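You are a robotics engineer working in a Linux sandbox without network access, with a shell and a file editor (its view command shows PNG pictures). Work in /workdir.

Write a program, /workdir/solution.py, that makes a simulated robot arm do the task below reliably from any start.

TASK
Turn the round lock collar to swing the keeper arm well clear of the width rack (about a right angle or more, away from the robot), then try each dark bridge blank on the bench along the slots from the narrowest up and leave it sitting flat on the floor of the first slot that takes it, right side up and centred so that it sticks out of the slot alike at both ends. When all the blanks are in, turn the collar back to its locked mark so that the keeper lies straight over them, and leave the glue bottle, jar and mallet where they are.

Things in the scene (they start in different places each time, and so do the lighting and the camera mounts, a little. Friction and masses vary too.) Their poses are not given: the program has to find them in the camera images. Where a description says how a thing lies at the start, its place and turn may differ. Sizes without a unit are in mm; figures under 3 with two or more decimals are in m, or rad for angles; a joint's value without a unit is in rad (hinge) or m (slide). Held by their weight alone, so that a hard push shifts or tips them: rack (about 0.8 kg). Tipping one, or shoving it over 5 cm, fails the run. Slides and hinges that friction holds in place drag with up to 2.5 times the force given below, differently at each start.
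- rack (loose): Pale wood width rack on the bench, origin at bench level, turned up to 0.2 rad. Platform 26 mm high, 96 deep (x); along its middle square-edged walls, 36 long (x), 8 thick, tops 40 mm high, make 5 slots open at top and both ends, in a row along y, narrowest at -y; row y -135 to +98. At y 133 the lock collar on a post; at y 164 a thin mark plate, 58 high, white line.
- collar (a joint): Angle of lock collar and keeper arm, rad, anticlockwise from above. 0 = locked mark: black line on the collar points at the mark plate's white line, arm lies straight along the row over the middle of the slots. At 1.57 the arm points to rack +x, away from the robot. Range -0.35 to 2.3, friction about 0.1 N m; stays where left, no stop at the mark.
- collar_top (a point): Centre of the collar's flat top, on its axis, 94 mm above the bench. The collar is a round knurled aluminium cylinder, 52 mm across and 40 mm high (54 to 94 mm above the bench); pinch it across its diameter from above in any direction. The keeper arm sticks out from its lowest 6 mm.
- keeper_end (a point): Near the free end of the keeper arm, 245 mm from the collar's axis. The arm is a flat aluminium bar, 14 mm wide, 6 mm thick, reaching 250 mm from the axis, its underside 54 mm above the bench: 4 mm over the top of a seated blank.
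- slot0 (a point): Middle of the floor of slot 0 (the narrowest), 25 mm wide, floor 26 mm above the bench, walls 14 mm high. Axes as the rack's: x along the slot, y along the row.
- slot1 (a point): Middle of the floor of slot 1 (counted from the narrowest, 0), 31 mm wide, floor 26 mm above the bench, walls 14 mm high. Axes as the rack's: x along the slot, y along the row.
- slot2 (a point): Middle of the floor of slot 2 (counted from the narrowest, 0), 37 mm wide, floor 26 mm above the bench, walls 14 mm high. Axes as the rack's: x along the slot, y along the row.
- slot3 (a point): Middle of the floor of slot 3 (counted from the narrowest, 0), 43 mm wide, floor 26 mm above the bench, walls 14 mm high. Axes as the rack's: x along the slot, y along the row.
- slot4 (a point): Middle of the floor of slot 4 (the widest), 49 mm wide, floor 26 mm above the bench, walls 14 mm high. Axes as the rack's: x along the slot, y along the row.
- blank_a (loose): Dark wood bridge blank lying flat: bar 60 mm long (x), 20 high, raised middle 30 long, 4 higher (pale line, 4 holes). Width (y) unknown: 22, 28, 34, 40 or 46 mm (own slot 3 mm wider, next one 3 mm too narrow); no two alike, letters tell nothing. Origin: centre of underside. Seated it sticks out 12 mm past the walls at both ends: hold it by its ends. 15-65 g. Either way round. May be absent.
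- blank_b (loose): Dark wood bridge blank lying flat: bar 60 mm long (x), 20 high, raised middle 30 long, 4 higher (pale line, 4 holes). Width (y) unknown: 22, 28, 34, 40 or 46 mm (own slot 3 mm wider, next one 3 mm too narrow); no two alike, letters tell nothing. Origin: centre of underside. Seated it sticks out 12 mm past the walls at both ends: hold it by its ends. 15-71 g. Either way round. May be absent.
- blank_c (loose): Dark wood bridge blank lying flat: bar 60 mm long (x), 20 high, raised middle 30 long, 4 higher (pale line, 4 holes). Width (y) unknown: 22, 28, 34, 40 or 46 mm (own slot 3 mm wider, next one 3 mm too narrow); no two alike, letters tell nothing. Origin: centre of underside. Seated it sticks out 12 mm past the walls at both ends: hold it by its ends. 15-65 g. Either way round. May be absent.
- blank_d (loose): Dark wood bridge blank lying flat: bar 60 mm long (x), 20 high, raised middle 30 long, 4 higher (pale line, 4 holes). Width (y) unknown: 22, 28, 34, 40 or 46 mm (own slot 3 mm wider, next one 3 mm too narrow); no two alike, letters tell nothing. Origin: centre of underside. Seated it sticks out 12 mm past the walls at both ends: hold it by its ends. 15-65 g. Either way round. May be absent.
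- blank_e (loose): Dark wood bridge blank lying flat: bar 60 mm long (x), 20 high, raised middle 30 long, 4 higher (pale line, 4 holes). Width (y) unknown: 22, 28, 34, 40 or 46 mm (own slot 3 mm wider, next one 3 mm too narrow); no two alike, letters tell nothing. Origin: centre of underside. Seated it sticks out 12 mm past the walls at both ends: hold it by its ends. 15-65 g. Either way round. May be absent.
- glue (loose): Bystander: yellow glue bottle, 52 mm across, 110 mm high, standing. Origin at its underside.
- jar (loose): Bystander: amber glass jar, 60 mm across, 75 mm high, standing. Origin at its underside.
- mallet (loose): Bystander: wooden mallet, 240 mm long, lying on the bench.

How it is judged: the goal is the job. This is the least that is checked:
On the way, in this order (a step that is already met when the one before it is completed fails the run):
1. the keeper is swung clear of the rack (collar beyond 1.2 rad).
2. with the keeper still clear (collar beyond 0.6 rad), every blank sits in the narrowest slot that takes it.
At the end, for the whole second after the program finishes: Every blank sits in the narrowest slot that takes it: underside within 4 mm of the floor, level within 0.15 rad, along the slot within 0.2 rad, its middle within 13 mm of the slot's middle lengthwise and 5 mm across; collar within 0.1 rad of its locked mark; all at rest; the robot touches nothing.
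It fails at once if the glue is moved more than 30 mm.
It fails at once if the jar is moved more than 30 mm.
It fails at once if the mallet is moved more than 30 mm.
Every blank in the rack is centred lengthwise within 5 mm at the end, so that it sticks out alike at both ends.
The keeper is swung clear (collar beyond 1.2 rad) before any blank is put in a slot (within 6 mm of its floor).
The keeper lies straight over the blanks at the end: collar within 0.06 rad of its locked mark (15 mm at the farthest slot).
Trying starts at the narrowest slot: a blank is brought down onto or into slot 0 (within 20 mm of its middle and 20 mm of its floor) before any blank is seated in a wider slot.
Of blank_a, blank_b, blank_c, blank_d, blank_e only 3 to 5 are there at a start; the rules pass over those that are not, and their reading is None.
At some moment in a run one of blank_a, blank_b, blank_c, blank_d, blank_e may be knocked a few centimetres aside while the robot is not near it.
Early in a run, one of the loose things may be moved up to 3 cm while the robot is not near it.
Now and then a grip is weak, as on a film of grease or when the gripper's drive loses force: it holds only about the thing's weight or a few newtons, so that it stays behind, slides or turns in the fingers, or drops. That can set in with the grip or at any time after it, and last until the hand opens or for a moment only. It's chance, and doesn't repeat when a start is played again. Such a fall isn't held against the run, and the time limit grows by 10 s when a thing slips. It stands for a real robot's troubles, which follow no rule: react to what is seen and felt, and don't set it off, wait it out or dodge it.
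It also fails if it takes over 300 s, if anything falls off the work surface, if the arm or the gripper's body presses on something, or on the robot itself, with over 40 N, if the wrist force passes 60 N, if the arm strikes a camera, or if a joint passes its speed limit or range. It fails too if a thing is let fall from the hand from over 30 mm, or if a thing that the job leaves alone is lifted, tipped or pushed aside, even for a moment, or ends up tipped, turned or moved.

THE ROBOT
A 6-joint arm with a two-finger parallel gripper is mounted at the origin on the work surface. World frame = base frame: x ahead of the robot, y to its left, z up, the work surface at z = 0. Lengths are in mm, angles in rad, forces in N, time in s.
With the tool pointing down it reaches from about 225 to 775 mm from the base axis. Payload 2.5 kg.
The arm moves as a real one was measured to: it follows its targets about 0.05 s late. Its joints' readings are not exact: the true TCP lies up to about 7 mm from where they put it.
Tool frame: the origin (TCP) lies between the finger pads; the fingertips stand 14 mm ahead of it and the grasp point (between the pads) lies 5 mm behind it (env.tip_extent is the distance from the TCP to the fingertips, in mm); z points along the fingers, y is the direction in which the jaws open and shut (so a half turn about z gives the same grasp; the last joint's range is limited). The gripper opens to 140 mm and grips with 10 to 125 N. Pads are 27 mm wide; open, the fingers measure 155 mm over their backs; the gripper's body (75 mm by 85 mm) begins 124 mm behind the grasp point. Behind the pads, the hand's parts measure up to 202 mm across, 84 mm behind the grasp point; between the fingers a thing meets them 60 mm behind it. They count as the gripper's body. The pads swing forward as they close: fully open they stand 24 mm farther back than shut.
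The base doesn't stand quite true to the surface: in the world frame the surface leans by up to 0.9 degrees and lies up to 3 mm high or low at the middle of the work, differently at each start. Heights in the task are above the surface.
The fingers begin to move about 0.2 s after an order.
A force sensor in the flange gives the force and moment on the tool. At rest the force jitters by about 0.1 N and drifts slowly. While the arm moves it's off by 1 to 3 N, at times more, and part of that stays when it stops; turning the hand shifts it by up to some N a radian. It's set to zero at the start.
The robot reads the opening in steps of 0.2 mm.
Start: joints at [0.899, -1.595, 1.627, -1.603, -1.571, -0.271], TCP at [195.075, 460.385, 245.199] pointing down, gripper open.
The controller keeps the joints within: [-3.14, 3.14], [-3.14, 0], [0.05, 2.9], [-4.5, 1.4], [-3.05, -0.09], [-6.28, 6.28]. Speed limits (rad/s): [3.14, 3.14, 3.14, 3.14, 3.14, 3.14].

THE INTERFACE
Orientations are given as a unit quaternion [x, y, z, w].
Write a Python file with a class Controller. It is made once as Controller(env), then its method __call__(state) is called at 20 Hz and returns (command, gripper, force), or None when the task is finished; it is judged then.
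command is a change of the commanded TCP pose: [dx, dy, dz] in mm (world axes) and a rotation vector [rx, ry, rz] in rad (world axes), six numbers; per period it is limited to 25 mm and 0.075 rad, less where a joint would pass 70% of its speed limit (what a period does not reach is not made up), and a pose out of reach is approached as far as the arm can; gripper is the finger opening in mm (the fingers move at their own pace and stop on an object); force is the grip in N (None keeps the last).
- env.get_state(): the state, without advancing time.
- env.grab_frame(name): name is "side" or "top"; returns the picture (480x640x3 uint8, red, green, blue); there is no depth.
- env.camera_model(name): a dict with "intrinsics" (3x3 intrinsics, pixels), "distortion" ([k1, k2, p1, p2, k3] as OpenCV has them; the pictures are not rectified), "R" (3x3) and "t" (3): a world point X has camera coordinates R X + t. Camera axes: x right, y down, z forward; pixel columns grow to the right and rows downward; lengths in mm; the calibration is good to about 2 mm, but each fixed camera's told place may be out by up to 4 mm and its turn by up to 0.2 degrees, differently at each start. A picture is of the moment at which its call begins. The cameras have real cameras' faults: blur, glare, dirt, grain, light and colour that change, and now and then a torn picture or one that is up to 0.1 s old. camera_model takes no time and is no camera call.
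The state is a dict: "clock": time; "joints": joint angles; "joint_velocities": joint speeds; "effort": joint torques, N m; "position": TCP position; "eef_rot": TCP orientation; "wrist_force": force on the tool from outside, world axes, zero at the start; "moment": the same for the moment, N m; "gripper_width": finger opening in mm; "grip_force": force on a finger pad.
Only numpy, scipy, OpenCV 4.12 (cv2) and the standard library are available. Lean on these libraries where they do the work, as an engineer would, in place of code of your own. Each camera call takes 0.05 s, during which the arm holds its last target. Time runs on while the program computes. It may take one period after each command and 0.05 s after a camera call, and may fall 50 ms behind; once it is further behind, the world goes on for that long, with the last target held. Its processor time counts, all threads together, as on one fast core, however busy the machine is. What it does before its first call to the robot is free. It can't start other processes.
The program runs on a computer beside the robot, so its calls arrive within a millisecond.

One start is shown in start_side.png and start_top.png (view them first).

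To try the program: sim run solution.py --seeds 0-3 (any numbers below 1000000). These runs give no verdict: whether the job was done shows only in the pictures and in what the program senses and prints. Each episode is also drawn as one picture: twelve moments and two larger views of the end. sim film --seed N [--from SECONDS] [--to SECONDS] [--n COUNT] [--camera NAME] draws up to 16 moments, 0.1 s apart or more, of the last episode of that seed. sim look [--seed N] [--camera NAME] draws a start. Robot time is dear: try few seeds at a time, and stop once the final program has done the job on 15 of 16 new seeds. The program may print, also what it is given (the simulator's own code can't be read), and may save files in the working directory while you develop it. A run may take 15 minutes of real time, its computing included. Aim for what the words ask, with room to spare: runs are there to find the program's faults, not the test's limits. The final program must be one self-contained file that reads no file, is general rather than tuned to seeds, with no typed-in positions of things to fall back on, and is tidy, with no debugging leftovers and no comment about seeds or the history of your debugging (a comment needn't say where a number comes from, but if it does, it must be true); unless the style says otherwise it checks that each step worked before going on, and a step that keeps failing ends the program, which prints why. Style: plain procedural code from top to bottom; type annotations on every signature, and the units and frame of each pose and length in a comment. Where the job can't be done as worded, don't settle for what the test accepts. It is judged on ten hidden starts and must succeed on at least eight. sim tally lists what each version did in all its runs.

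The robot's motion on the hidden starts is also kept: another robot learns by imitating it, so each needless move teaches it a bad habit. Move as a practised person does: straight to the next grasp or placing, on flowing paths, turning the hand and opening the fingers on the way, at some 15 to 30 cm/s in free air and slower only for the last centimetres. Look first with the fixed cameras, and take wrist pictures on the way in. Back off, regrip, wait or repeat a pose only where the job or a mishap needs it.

View /workdir/start_side.png

View /workdir/start_top.png

```bash
cd /workdir; ls -la; sim --help; sim run --help; sim look --help; sim film --help; nproc; python3 -V; python3 -c "import scipy,numpy,cv2;print(scipy.__version__,numpy.__version__,cv2.__version__)"; python3 -c "import matplotlib"
```

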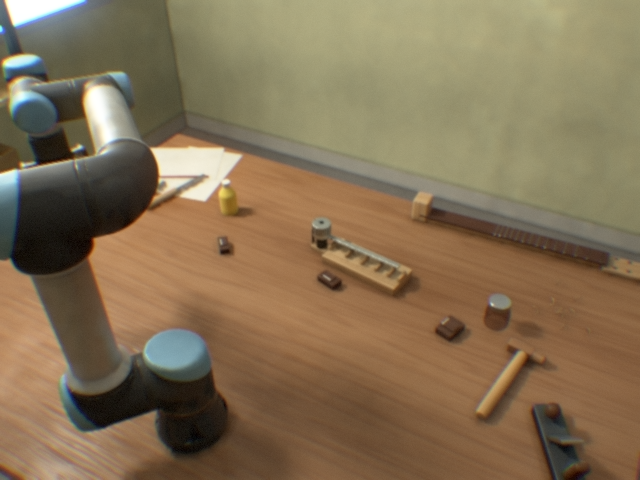

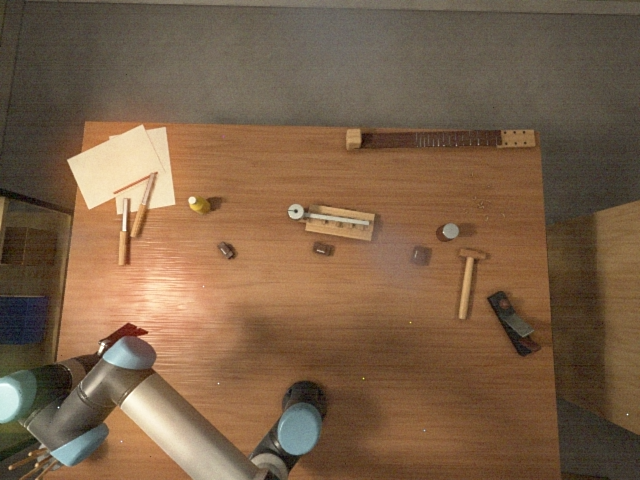

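```text
total 856
drwxr-xr-x  3 agent agent   4096 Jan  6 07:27 .
drwxr-xr-x 23 root  root    4096 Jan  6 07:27 ..
drwxr-xr-x  2 agent agent   4096 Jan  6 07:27 pics
-rw-r--r--  1 agent agent 373132 Jan  1  1970 start_side.png
-rw-r--r--  1 agent agent 486972 Jan  1  1970 start_top.png
usage: sim [-h] {run,look,film,tally} ...

positional arguments:
  {run,look,film,tally}

options:
  -h, --help            show this help message and exit
usage: sim run [-h] [--seeds SEEDS] [--film] program

positional arguments:
  program

options:
  -h, --help     show this help message and exit
  --seeds SEEDS
  --film
usage: sim look [-h] [--seed SEED] [--camera CAMERA]

options:
  -h, --help       show this help message and exit
  --seed SEED
  --camera CAMERA
usage: sim film [-h] [--seed SEED] [--from START] [--to STOP] [--n N]
                [--camera CAMERA]

options:
  -h, --help       show this help message and exit
  --seed SEED
  --from START
  --to STOP
  --n N
  --camera CAMERA
4
Python 3.13.15
1.16.1 2.3.5 4.12.0
Traceback (most recent call last):
  File "<string>", line 1, in <module>
    import matplotlib
ModuleNotFoundError: No module named 'matplotlib'
```

```bash
cd /workdir; mkdir -p data; cat > grab.py <<'E'
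import numpy as np, pickle, os, time
class Controller:
    def __init__(s, env):
        s.env=env
    def __call__(s, st):
        e=s.env
        d={'st':st,'tip':e.tip_extent}
        for c in ('top','side'):
            d[c+'_m']=e.camera_model(c)
            d[c]=[e.grab_frame(c) for _ in range(8)]
        n=len([f for f in os.listdir('data') if f.startswith('g')])
        pickle.dump(d,open(f'data/g{n}_{os.getpid()}_{int(time.time()*1000)%100000}.pkl','wb'))
        print(st,d['tip'],d['top_m'],d['side_m'], [a for a in dir(e) if not a.startswith('_')])
        return None
E
time sim run grab.py --seeds 0-1; ls data pics
```

```text
seed 0: ran (2.1 s)
  peaks (forces smoothed over 0.04 s; joint_speed as a share of its limit): {'wrist_N': 0.02, 'joint_speed': 0.0}
  printed:
    {'clock': 0.0, 'joints': array([ 0.898692, -1.5945  ,  1.627212, -1.6035  , -1.5708  , -0.27132 ]), 'joint_velocities': array([ 0.00122209, -0.00079997, -0.0027495 , -0.00120065, -0.00224152,
           -0.00015681]), 'effort': array([-2.36251840e-02, -2.29602453e+01, -2.36673506e+01, -2.61007739e+00,
           -1.76392778e-02,  2.33831462e-03]), 'position': array([195.07597213, 460.38008466, 245.19295962]), 'eef_rot': array([ 8.33708773e-01,  5.52204385e-01, -3.39352004e-06,  3.03166769e-06]), 'wrist_force': array([0., 0., 0.]), 'moment': array([-4.26050118e-05, -5.99466128e-04,  3.62623295e-04]), 'grip_force': 0.0, 'gripper_width': 139.893} 14.0 {'intrinsics': array([[348.29333333,   0.        , 329.14      ],
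           [  0.        , 348.29333333, 239.02666667],
           [  0.        ,   0.        ,   1.        ]]), 'distortion': array([0., 0., 0., 0., 0.]), 'R': array([[-0.00591521, -0.99996333, -0.0061934 ],
           [-0.99294787,  0.00660684, -0.11836757],
           [ 0.11840415,  0.00544955, -0.99295053]]), 't': array([ -70.67995548,  547.14762043, 1161.61537827])} {'intrinsics': array([[603.46666667,   0.        , 337.5       ],
           [  0.        , 603.46666667, 254.56666667],
           [  0.        ,   0.        ,   1.        ]]), 'distortion': array([-0.0103,  0.    ,  0.    ,  0.    ,  0.    ]), 'R': array([[ 0.45694664, -0.88949364,  0.00091038],
           [-0.56361915, -0.29033137, -0.7733312 ],
           [ 0.6881375 ,  0.35285799, -0.6340016 ]]), 't': array([-313.91354712,  348.08852923, 1281.92286612])} ['MotionError', 'camera_model', 'get_state', 'grab_frame', 'tip_extent']
seed 1: ran (2.1 s)
  peaks (forces smoothed over 0.04 s; joint_speed as a share of its limit): {'wrist_N': 0.02, 'joint_speed': 0.0}
  printed:
    {'clock': 0.0, 'joints': array([ 0.898704, -1.5945  ,  1.6272  , -1.6035  , -1.5708  , -0.271296]), 'joint_velocities': array([-2.66944568e-04,  5.36687472e-04, -2.21503493e-03, -5.59269356e-05,
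            2.83541401e-03,  2.17005591e-03]), 'effort': array([-3.49811727e-01, -2.23349616e+01, -2.37034071e+01, -2.63782778e+00,
           -1.86698842e-02,  5.20184055e-03]), 'position': array([195.07300792, 460.38564343, 245.1988611 ]), 'eef_rot': array([8.33712086e-01, 5.52199382e-01, 2.31371715e-06, 1.18022490e-06]), 'wrist_force': array([0., 0., 0.]), 'moment': array([0.00694815, 0.00463184, 0.00261814]), 'grip_force': 0.0, 'gripper_width': 139.893} 14.0 {'intrinsics': array([[348.29333333,   0.        , 329.14      ],
           [  0.        , 348.29333333, 239.02666667],
           [  0.        ,   0.        ,   1.        ]]), 'distortion': array([0., 0., 0., 0., 0.]), 'R': array([[-2.01247587e-02, -9.99797082e-01, -8.87711898e-04],
           [-9.93123075e-01,  2.00928263e-02, -1.15337921e-01],
           [ 1.15332354e-01, -1.43954067e-03, -9.93325916e-01]]), 't': array([ -50.34865706,  546.72941356, 1184.2523982 ])} {'intrinsics': array([[603.46666667,   0.        , 337.5       ],
           [  0.        , 603.46666667, 254.56666667],
           [  0.        ,   0.        ,   1.        ]]), 'distortion': array([-0.0103,  0.    ,  0.    ,  0.    ,  0.    ]), 'R': array([[ 0.43512377, -0.90003871, -0.02444627],
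           [-0.59499144, -0.26705853, -0.75806657],
           [ 0.67576068,  0.3443981 , -0.65171885]]), 't': array([-287.82736504,  365.86660812, 1291.10408827])} ['MotionError', 'camera_model', 'get_state', 'grab_frame', 'tip_extent']
2 run
data:
g0_877_79657.pkl
g1_876_79824.pkl

pics:

real	0m17.912s
user	0m0.052s
sys	0m0.008s
```

```bash
cd /workdir; cat > grab.py <<'E'
import numpy as np, pickle, os, time
class Controller:
    def __init__(s, env):
        s.env=env
    def __call__(s, st):
        e=s.env
        d={'st':st,'tip':e.tip_extent}
        for c in ('top','side'):
            d[c+'_m']=e.camera_model(c)
            d[c]=[e.grab_frame(c) for _ in range(8)]
        n=f"{abs(d['top_m']['t'][0]):.3f}"
        pickle.dump(d,open(f'data/g_{n}.pkl','wb'))
        print(n)
        return None
E
rm data/*; sim run grab.py --seeds 0-11 > log; grep -A3 seed log | grep -v -e peaks -e printed | paste - - ; ls data pics; sim tally
```

```text
seed 0: ran (2.1 s)	    70.680
seed 1: ran (2.1 s)	    50.349
seed 2: ran (2.1 s)	    82.273
seed 3: ran (2.1 s)	    58.092
seed 4: ran (2.1 s)	    61.183
seed 5: ran (2.1 s)	    63.287
seed 6: ran (2.1 s)	    82.044
seed 7: ran (2.1 s)	    64.215
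seed 8: ran (2.1 s)	    93.935
seed 9: ran (2.1 s)	    52.950
seed 10: ran (2.1 s)	    91.091
seed 11: ran (2.1 s)	    47.750
data:
g_47.750.pkl
g_50.349.pkl
g_52.950.pkl
g_58.092.pkl
g_61.183.pkl
g_63.287.pkl
g_64.215.pkl
g_70.680.pkl
g_82.044.pkl
g_82.273.pkl
g_91.091.pkl
g_93.935.pkl

pics:
version 1, grab.py: 2 runs, on seeds 0-1; peak wrist force 0 N, highest fall 0 mm, largest shift of a thing to be left alone 0 mm
version 2, grab.py: 12 runs, on seeds 0-11; peak wrist force 0 N, highest fall 0 mm, largest shift of a thing to be left alone 0 mm
The program as it stands hasn't run.
```

```bash
cd /workdir; i=0; for n in $(grep -E '^ +[0-9]+\.[0-9]+$' log); do mv data/g_$n.pkl data/s$i.pkl; i=$((i+1)); done
cat > v.py <<'E'
import pickle,cv2,numpy as np
D=[pickle.load(open(f'data/s{i}.pkl','rb')) for i in range(12)]
def sv(n,im): cv2.imwrite(n,np.clip(im,0,255).astype(np.uint8)[...,::-1])
rows=[]
for d in D: rows.append(cv2.resize(np.median(d['top'],0)[130:370,120:540],None,fx=1.5,fy=1.5,interpolation=cv2.INTER_CUBIC))
sv('pics/tops.png',np.vstack([np.hstack(rows[i:i+3]) for i in range(0,12,3)]))
rows=[]
for d in D: rows.append(cv2.resize(np.median(d['side'],0)[150:430,130:610],None,fx=1.3,fy=1.3,interpolation=cv2.INTER_CUBIC))
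sv('pics/sides.png',np.vstack([np.hstack(rows[i:i+3]) for i in range(0,12,3)]))
d=D[0]
sv('pics/z.png',np.vstack([cv2.resize(np.mean(d['top'],0)[180:280,200:450],None,fx=6,fy=6,interpolation=cv2.INTER_CUBIC),cv2.resize(np.mean(d['side'],0)[205:350,215:465],None,fx=6,fy=6,interpolation=cv2.INTER_CUBIC)]))
E
python3 v.py
```

View /workdir/pics/tops.png

View /workdir/pics/sides.png

View /workdir/pics/z.png

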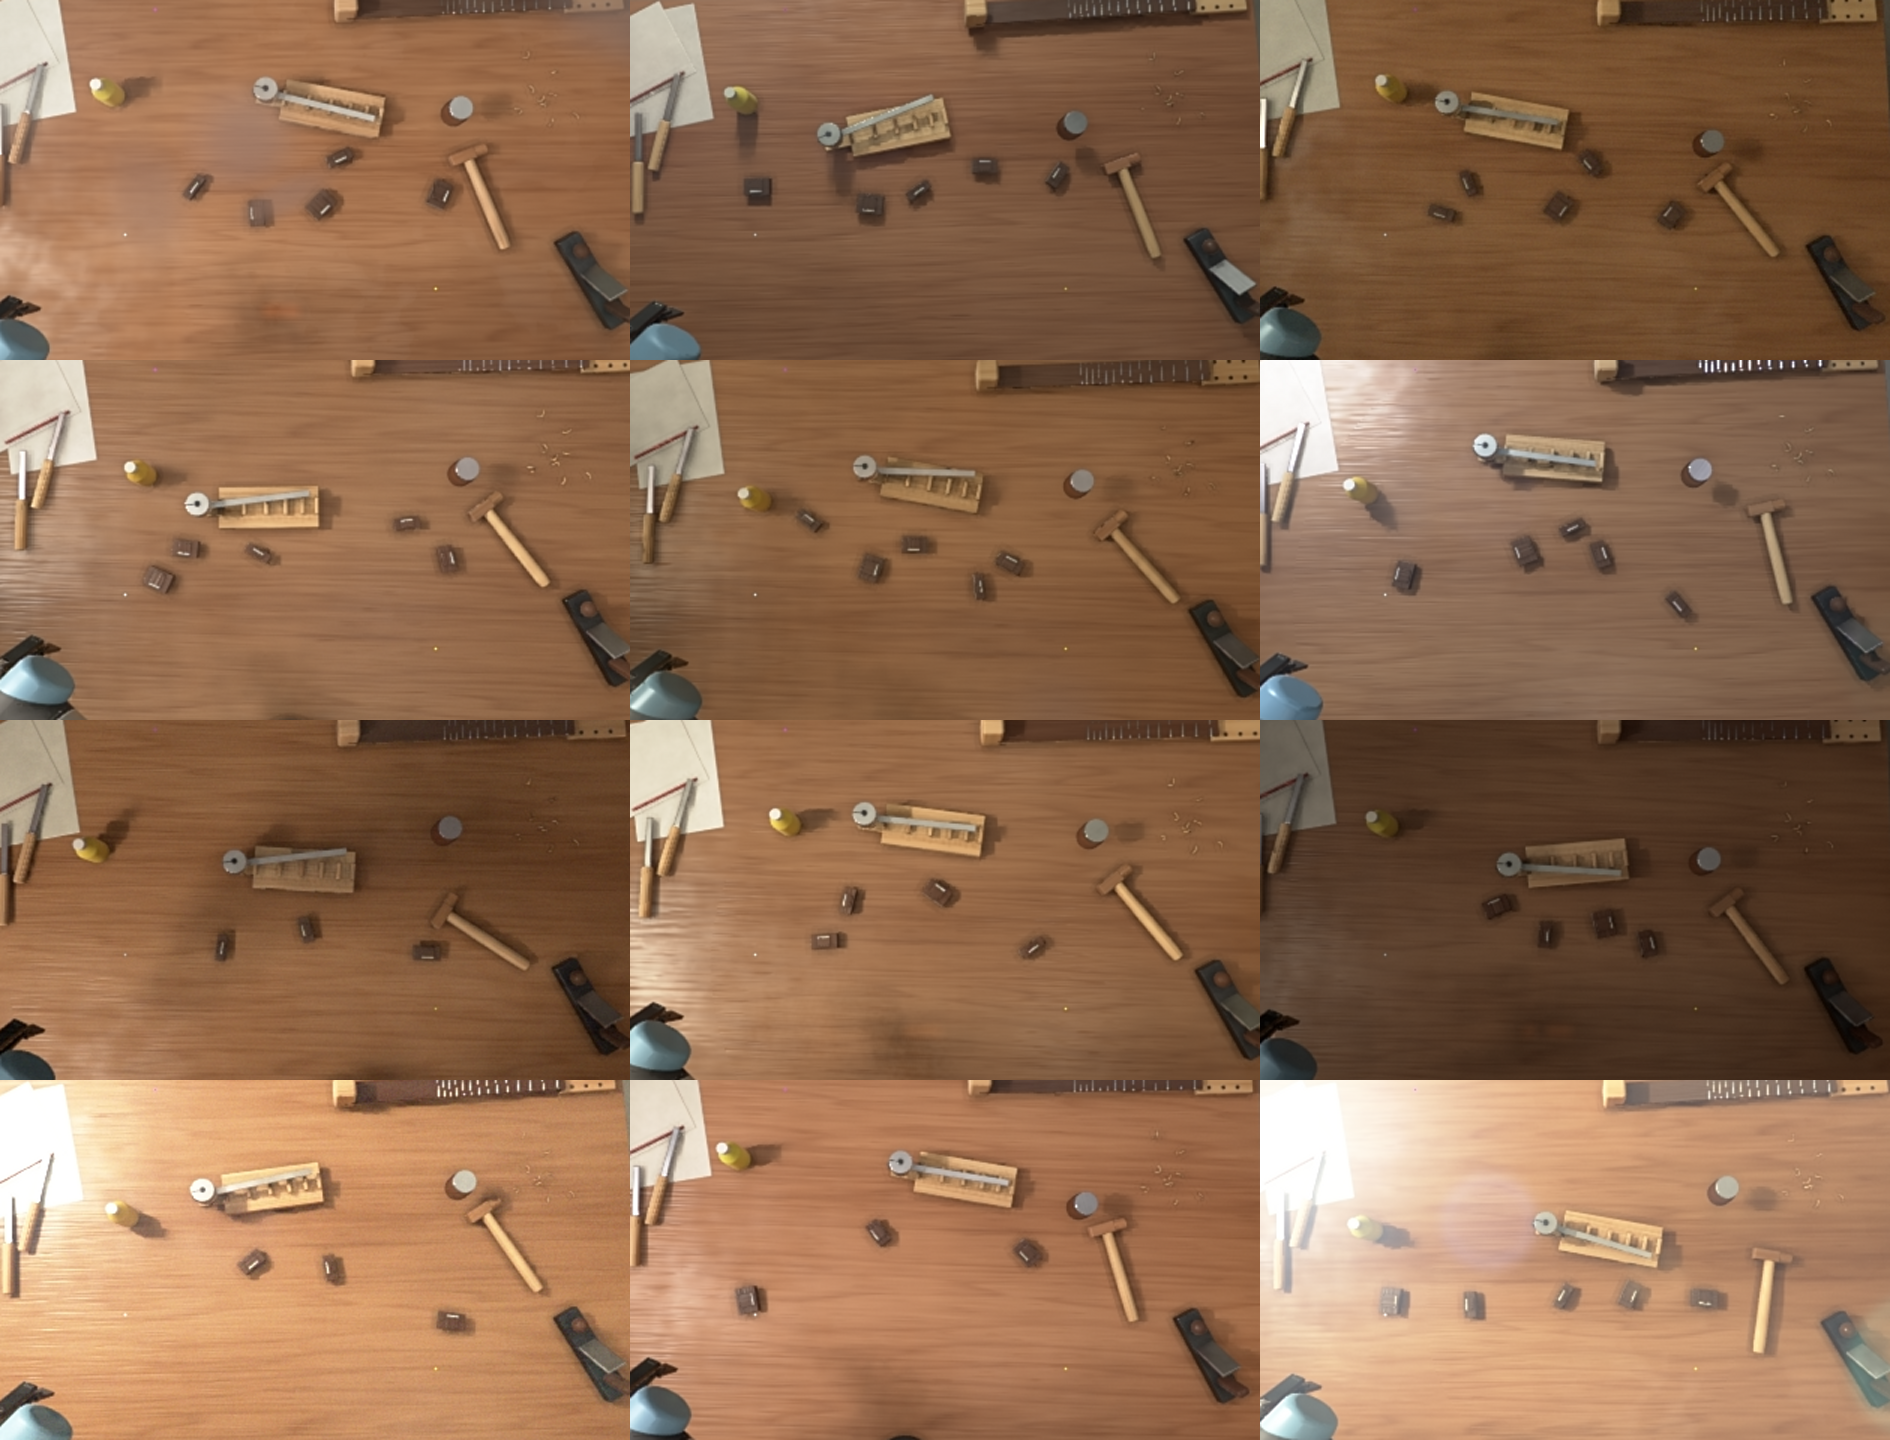

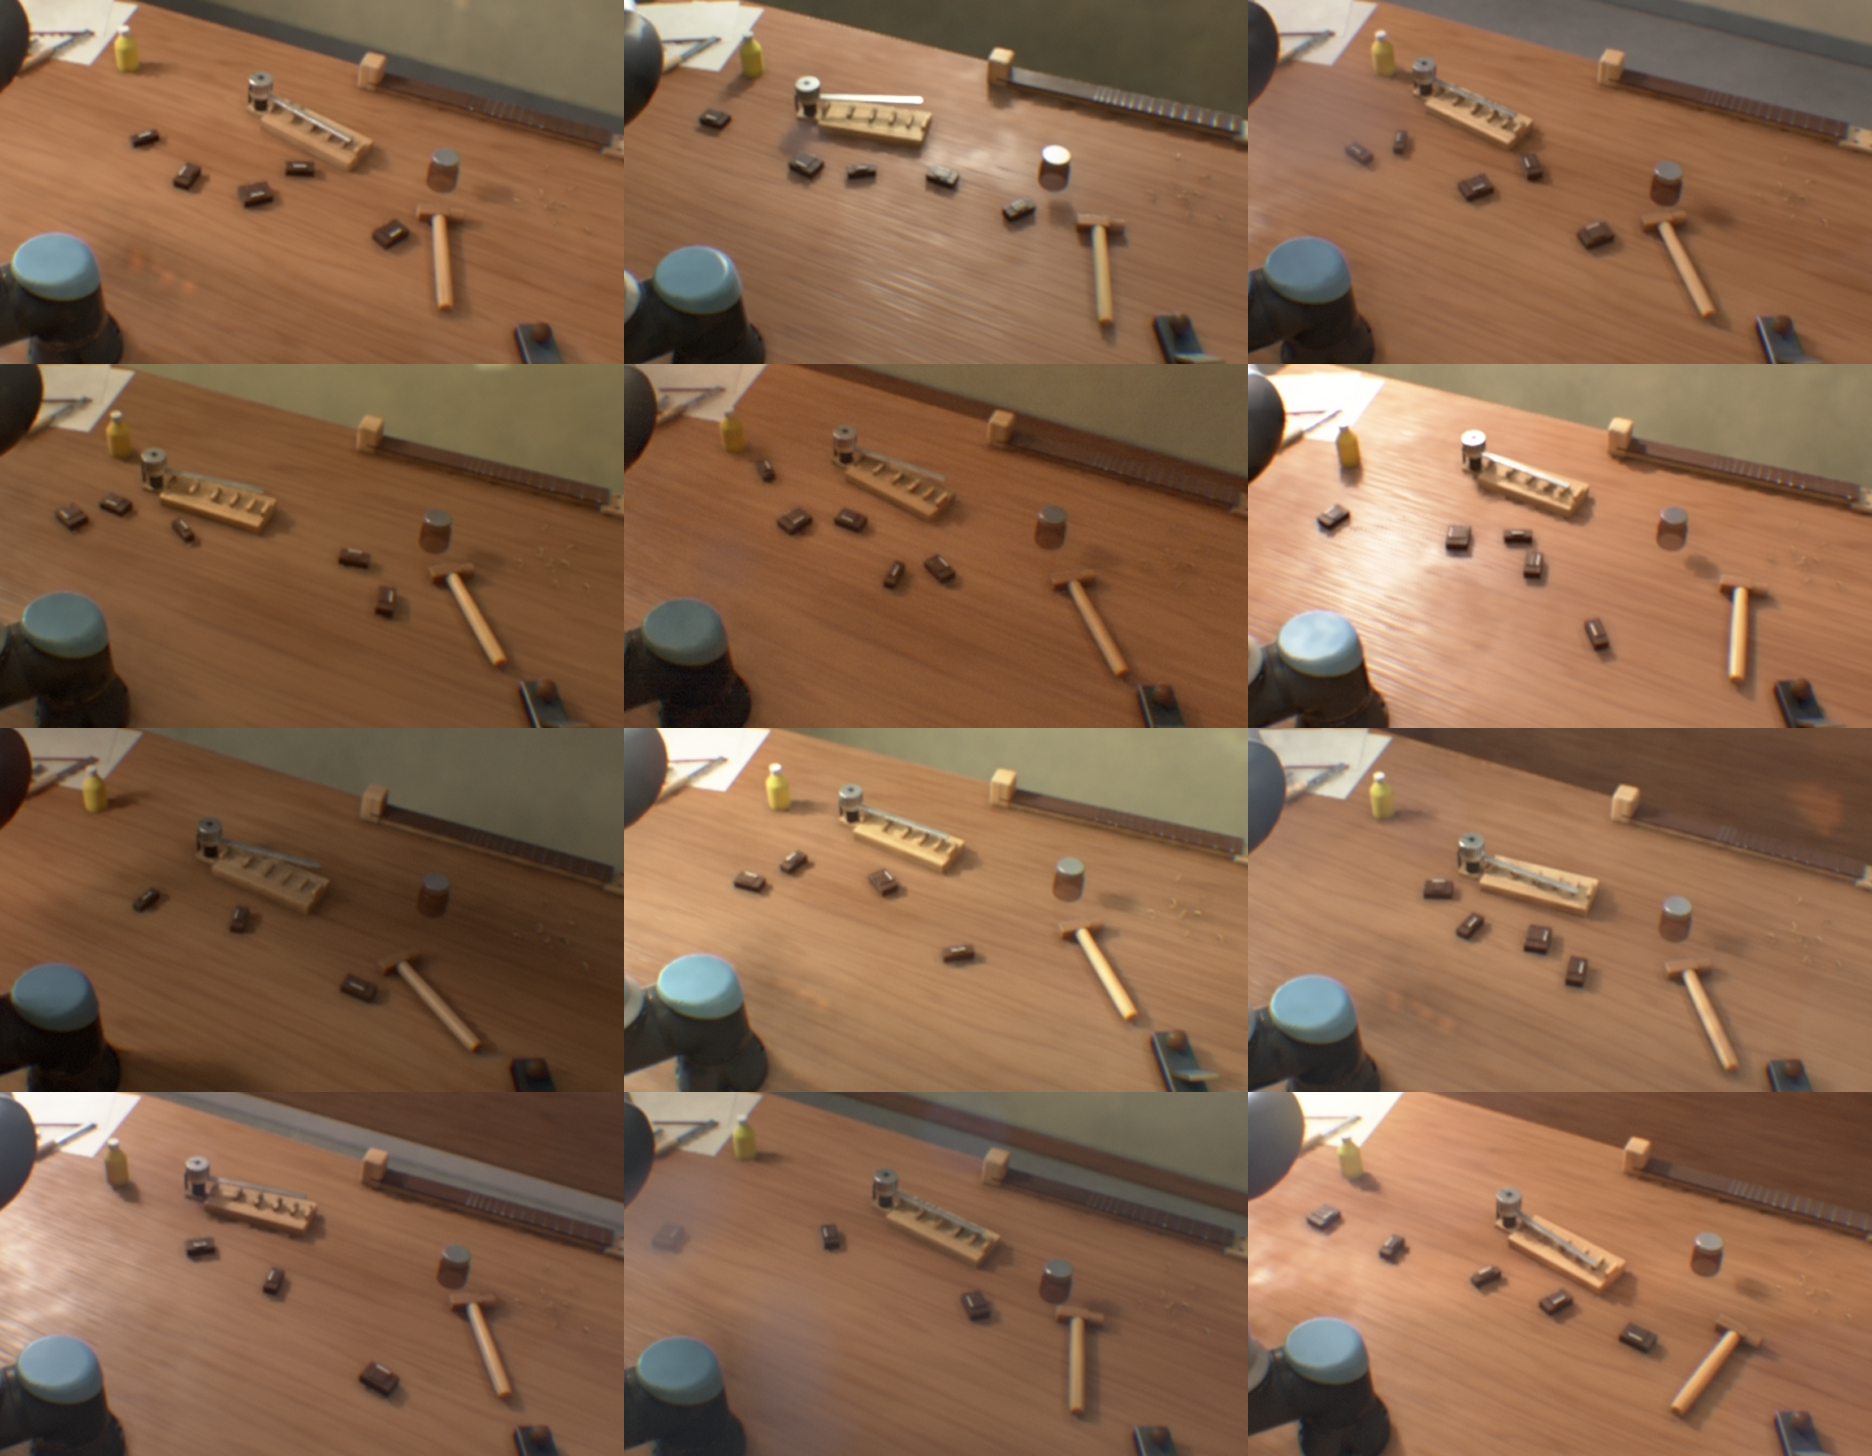

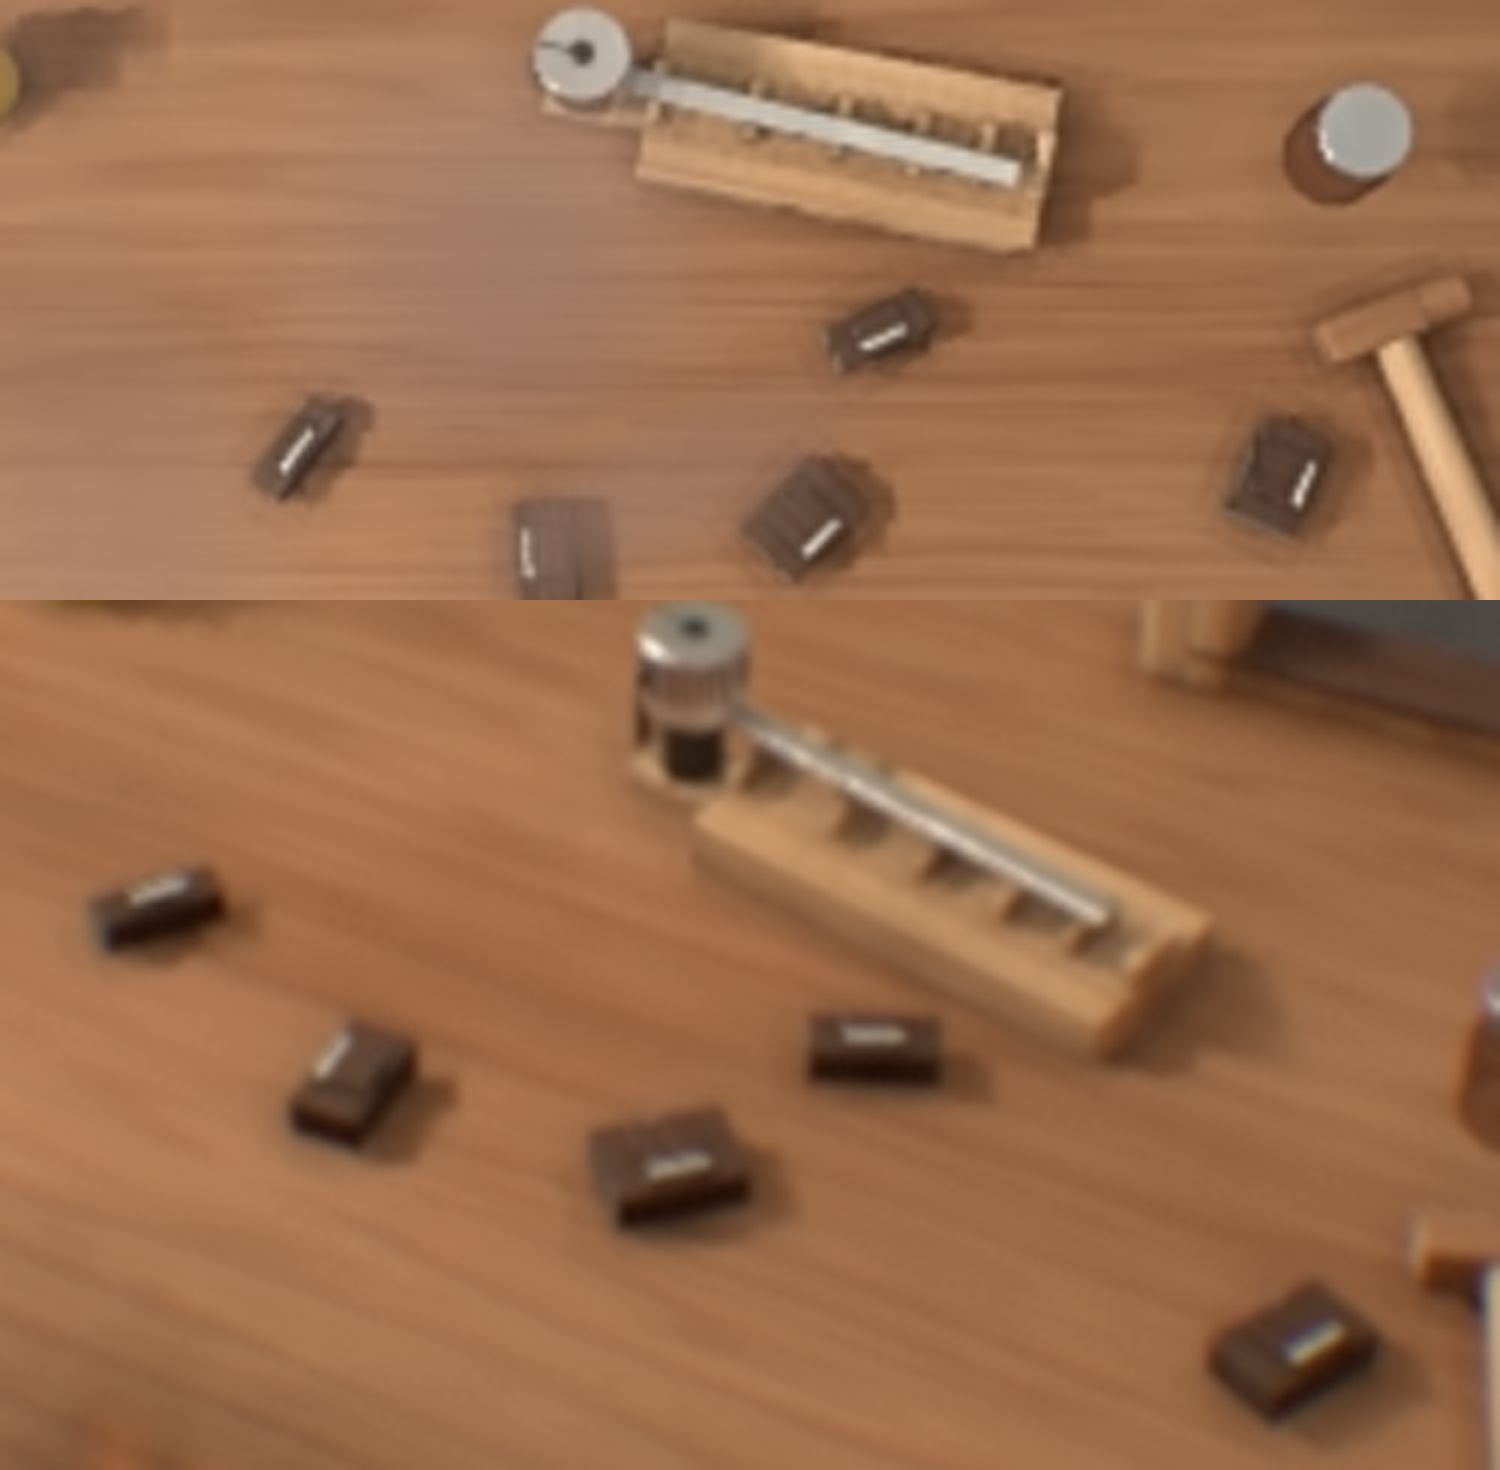

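```bash
cd /workdir; cat > u.py <<'E'
import pickle,cv2,numpy as np
def load(i): return pickle.load(open(f'data/s{i}.pkl','rb'))
def sv(n,im): cv2.imwrite(n,np.clip(im,0,255).astype(np.uint8)[...,::-1] if im.ndim==3 else np.clip(im,0,255).astype(np.uint8))
def proj(m,X):
    c=X@m['R'].T+m['t']; n=c[...,:2]/c[...,2:]; n=n*(1+m['distortion'][0]*(n**2).sum(-1,keepdims=True))
    K=m['intrinsics']; return n*[K[0,0],K[1,1]]+K[:2,2]
def ortho(im,m,z,x0,x1,y0,y1,s):
    xs=np.arange(x1,x0,-s); ys=np.arange(y1,y0,-s)
    X=np.stack(np.broadcast_arrays(xs[:,None],ys[None],z),-1).astype(float)
    p=proj(m,X).astype(np.float32)
    return cv2.remap(im.astype(np.float32),p,None,cv2.INTER_CUBIC)
E
cat > v.py <<'E'
from u import *
o=[]
for i in (1,5,8):
    d=load(i)
    for c in('top','side'):
        m=d[c+'_m'];print(-m['R'].T@m['t'])
        im=ortho(np.mean(d[c],0),m,24,350,720,-420,420,.85)
        o.append(im/np.median(im)*110)
        f=[np.float32(x).mean(2) for x in d[c]]
        print(c,[round(x.mean(),1) for x in f],[np.round(cv2.phaseCorrelate(f[0],x)[0],2).tolist() for x in f],[round(float((x-f[0]).std()),1) for x in f])
sv('pics/z.png',np.vstack([np.hstack(o[i:i+2]) for i in (0,2,4)]))
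E
python3 v.py; sim look --seed 1 --camera xx; sim look --seed 1; ls . pics
```

View /workdir/pics/z.png

```text
[ 405.37372507  -59.61900008 1239.36253752]
top [np.float32(75.8), np.float32(76.7), np.float32(75.4), np.float32(76.2), np.float32(76.7), np.float32(75.4), np.float32(77.2), np.float32(76.7)] [[0.0, 0.0], [-0.0, 0.0], [0.0, 0.01], [-0.0, -0.0], [0.0, -0.0], [0.0, 0.0], [-0.0, -0.0], [0.0, 0.0]] [0.0, 0.8, 0.8, 0.8, 0.8, 0.8, 0.9, 0.8]
[-529.54934474 -606.00177462 1111.75180432]
side [np.float32(103.2), np.float32(83.5), np.float32(104.3), np.float32(102.3), np.float32(121.7), np.float32(104.1), np.float32(117.0), np.float32(104.4)] [[0.0, 0.0], [-0.01, -0.03], [-0.01, -0.0], [0.0, 0.0], [0.03, 0.01], [0.0, -0.0], [0.01, 0.01], [0.0, 0.0]] [0.0, 7.5, 2.8, 2.1, 8.4, 2.3, 7.1, 3.5]
[ 399.23917005  -63.97946015 1228.39826491]
top [np.float32(103.8), np.float32(103.5), np.float32(103.5), np.float32(103.5), np.float32(103.5), np.float32(103.5), np.float32(103.5), np.float32(103.0)] [[0.0, 0.0], [0.0, -0.0], [0.0, -0.0], [0.0, -0.0], [0.0, -0.0], [-0.0, 0.0], [0.0, -0.0], [0.0, -0.0]] [0.0, 0.6, 0.6, 0.6, 0.6, 0.6, 0.6, 0.7]
[-558.84609854 -624.18262013 1094.76054699]
side [np.float32(135.9), np.float32(135.9), np.float32(135.9), np.float32(135.9), np.float32(136.0), np.float32(135.9), np.float32(136.0), np.float32(150.0)] [[0.0, 0.0], [-0.0, -0.01], [-0.0, 0.01], [-0.01, 0.01], [-0.01, 0.01], [-0.0, 0.0], [-0.0, -0.0], [-0.03, -0.0]] [0.0, 2.1, 2.0, 2.0, 2.1, 2.0, 2.1, 4.1]
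[ 427.37411269  -49.02907861 1232.30398768]
top [np.float32(43.5), np.float32(42.5), np.float32(42.9), np.float32(43.1), np.float32(41.8), np.float32(43.6), np.float32(41.7), np.float32(42.3)] [[0.0, 0.0], [0.0, 0.0], [-0.01, -0.0], [0.01, -0.0], [-0.01, 0.0], [0.0, -0.0], [-0.01, 0.0], [0.01, 0.0]] [0.0, 4.0, 3.0, 1.8, 4.9, 2.0, 5.2, 4.2]
[-521.76124447 -617.28432899 1127.13079692]
side [np.float32(94.1), np.float32(105.2), np.float32(93.8), np.float32(83.9), np.float32(105.3), np.float32(105.3), np.float32(103.7), np.float32(135.0)] [[0.0, 0.0], [-0.01, -0.0], [-0.02, -0.0], [-0.01, 0.0], [-0.01, 0.01], [-0.0, -0.0], [-0.0, 0.01], [-0.03, -0.03]] [0.0, 3.4, 1.9, 3.3, 3.4, 3.4, 3.1, 9.6]
picture: /workdir/pics/look_2.png
.:
data
grab.py
log
pics
start_side.png
start_top.png
u.py
v.py

pics:
look_2.png
sides.png
tops.png
z.png
refused: cameras: side, top
```

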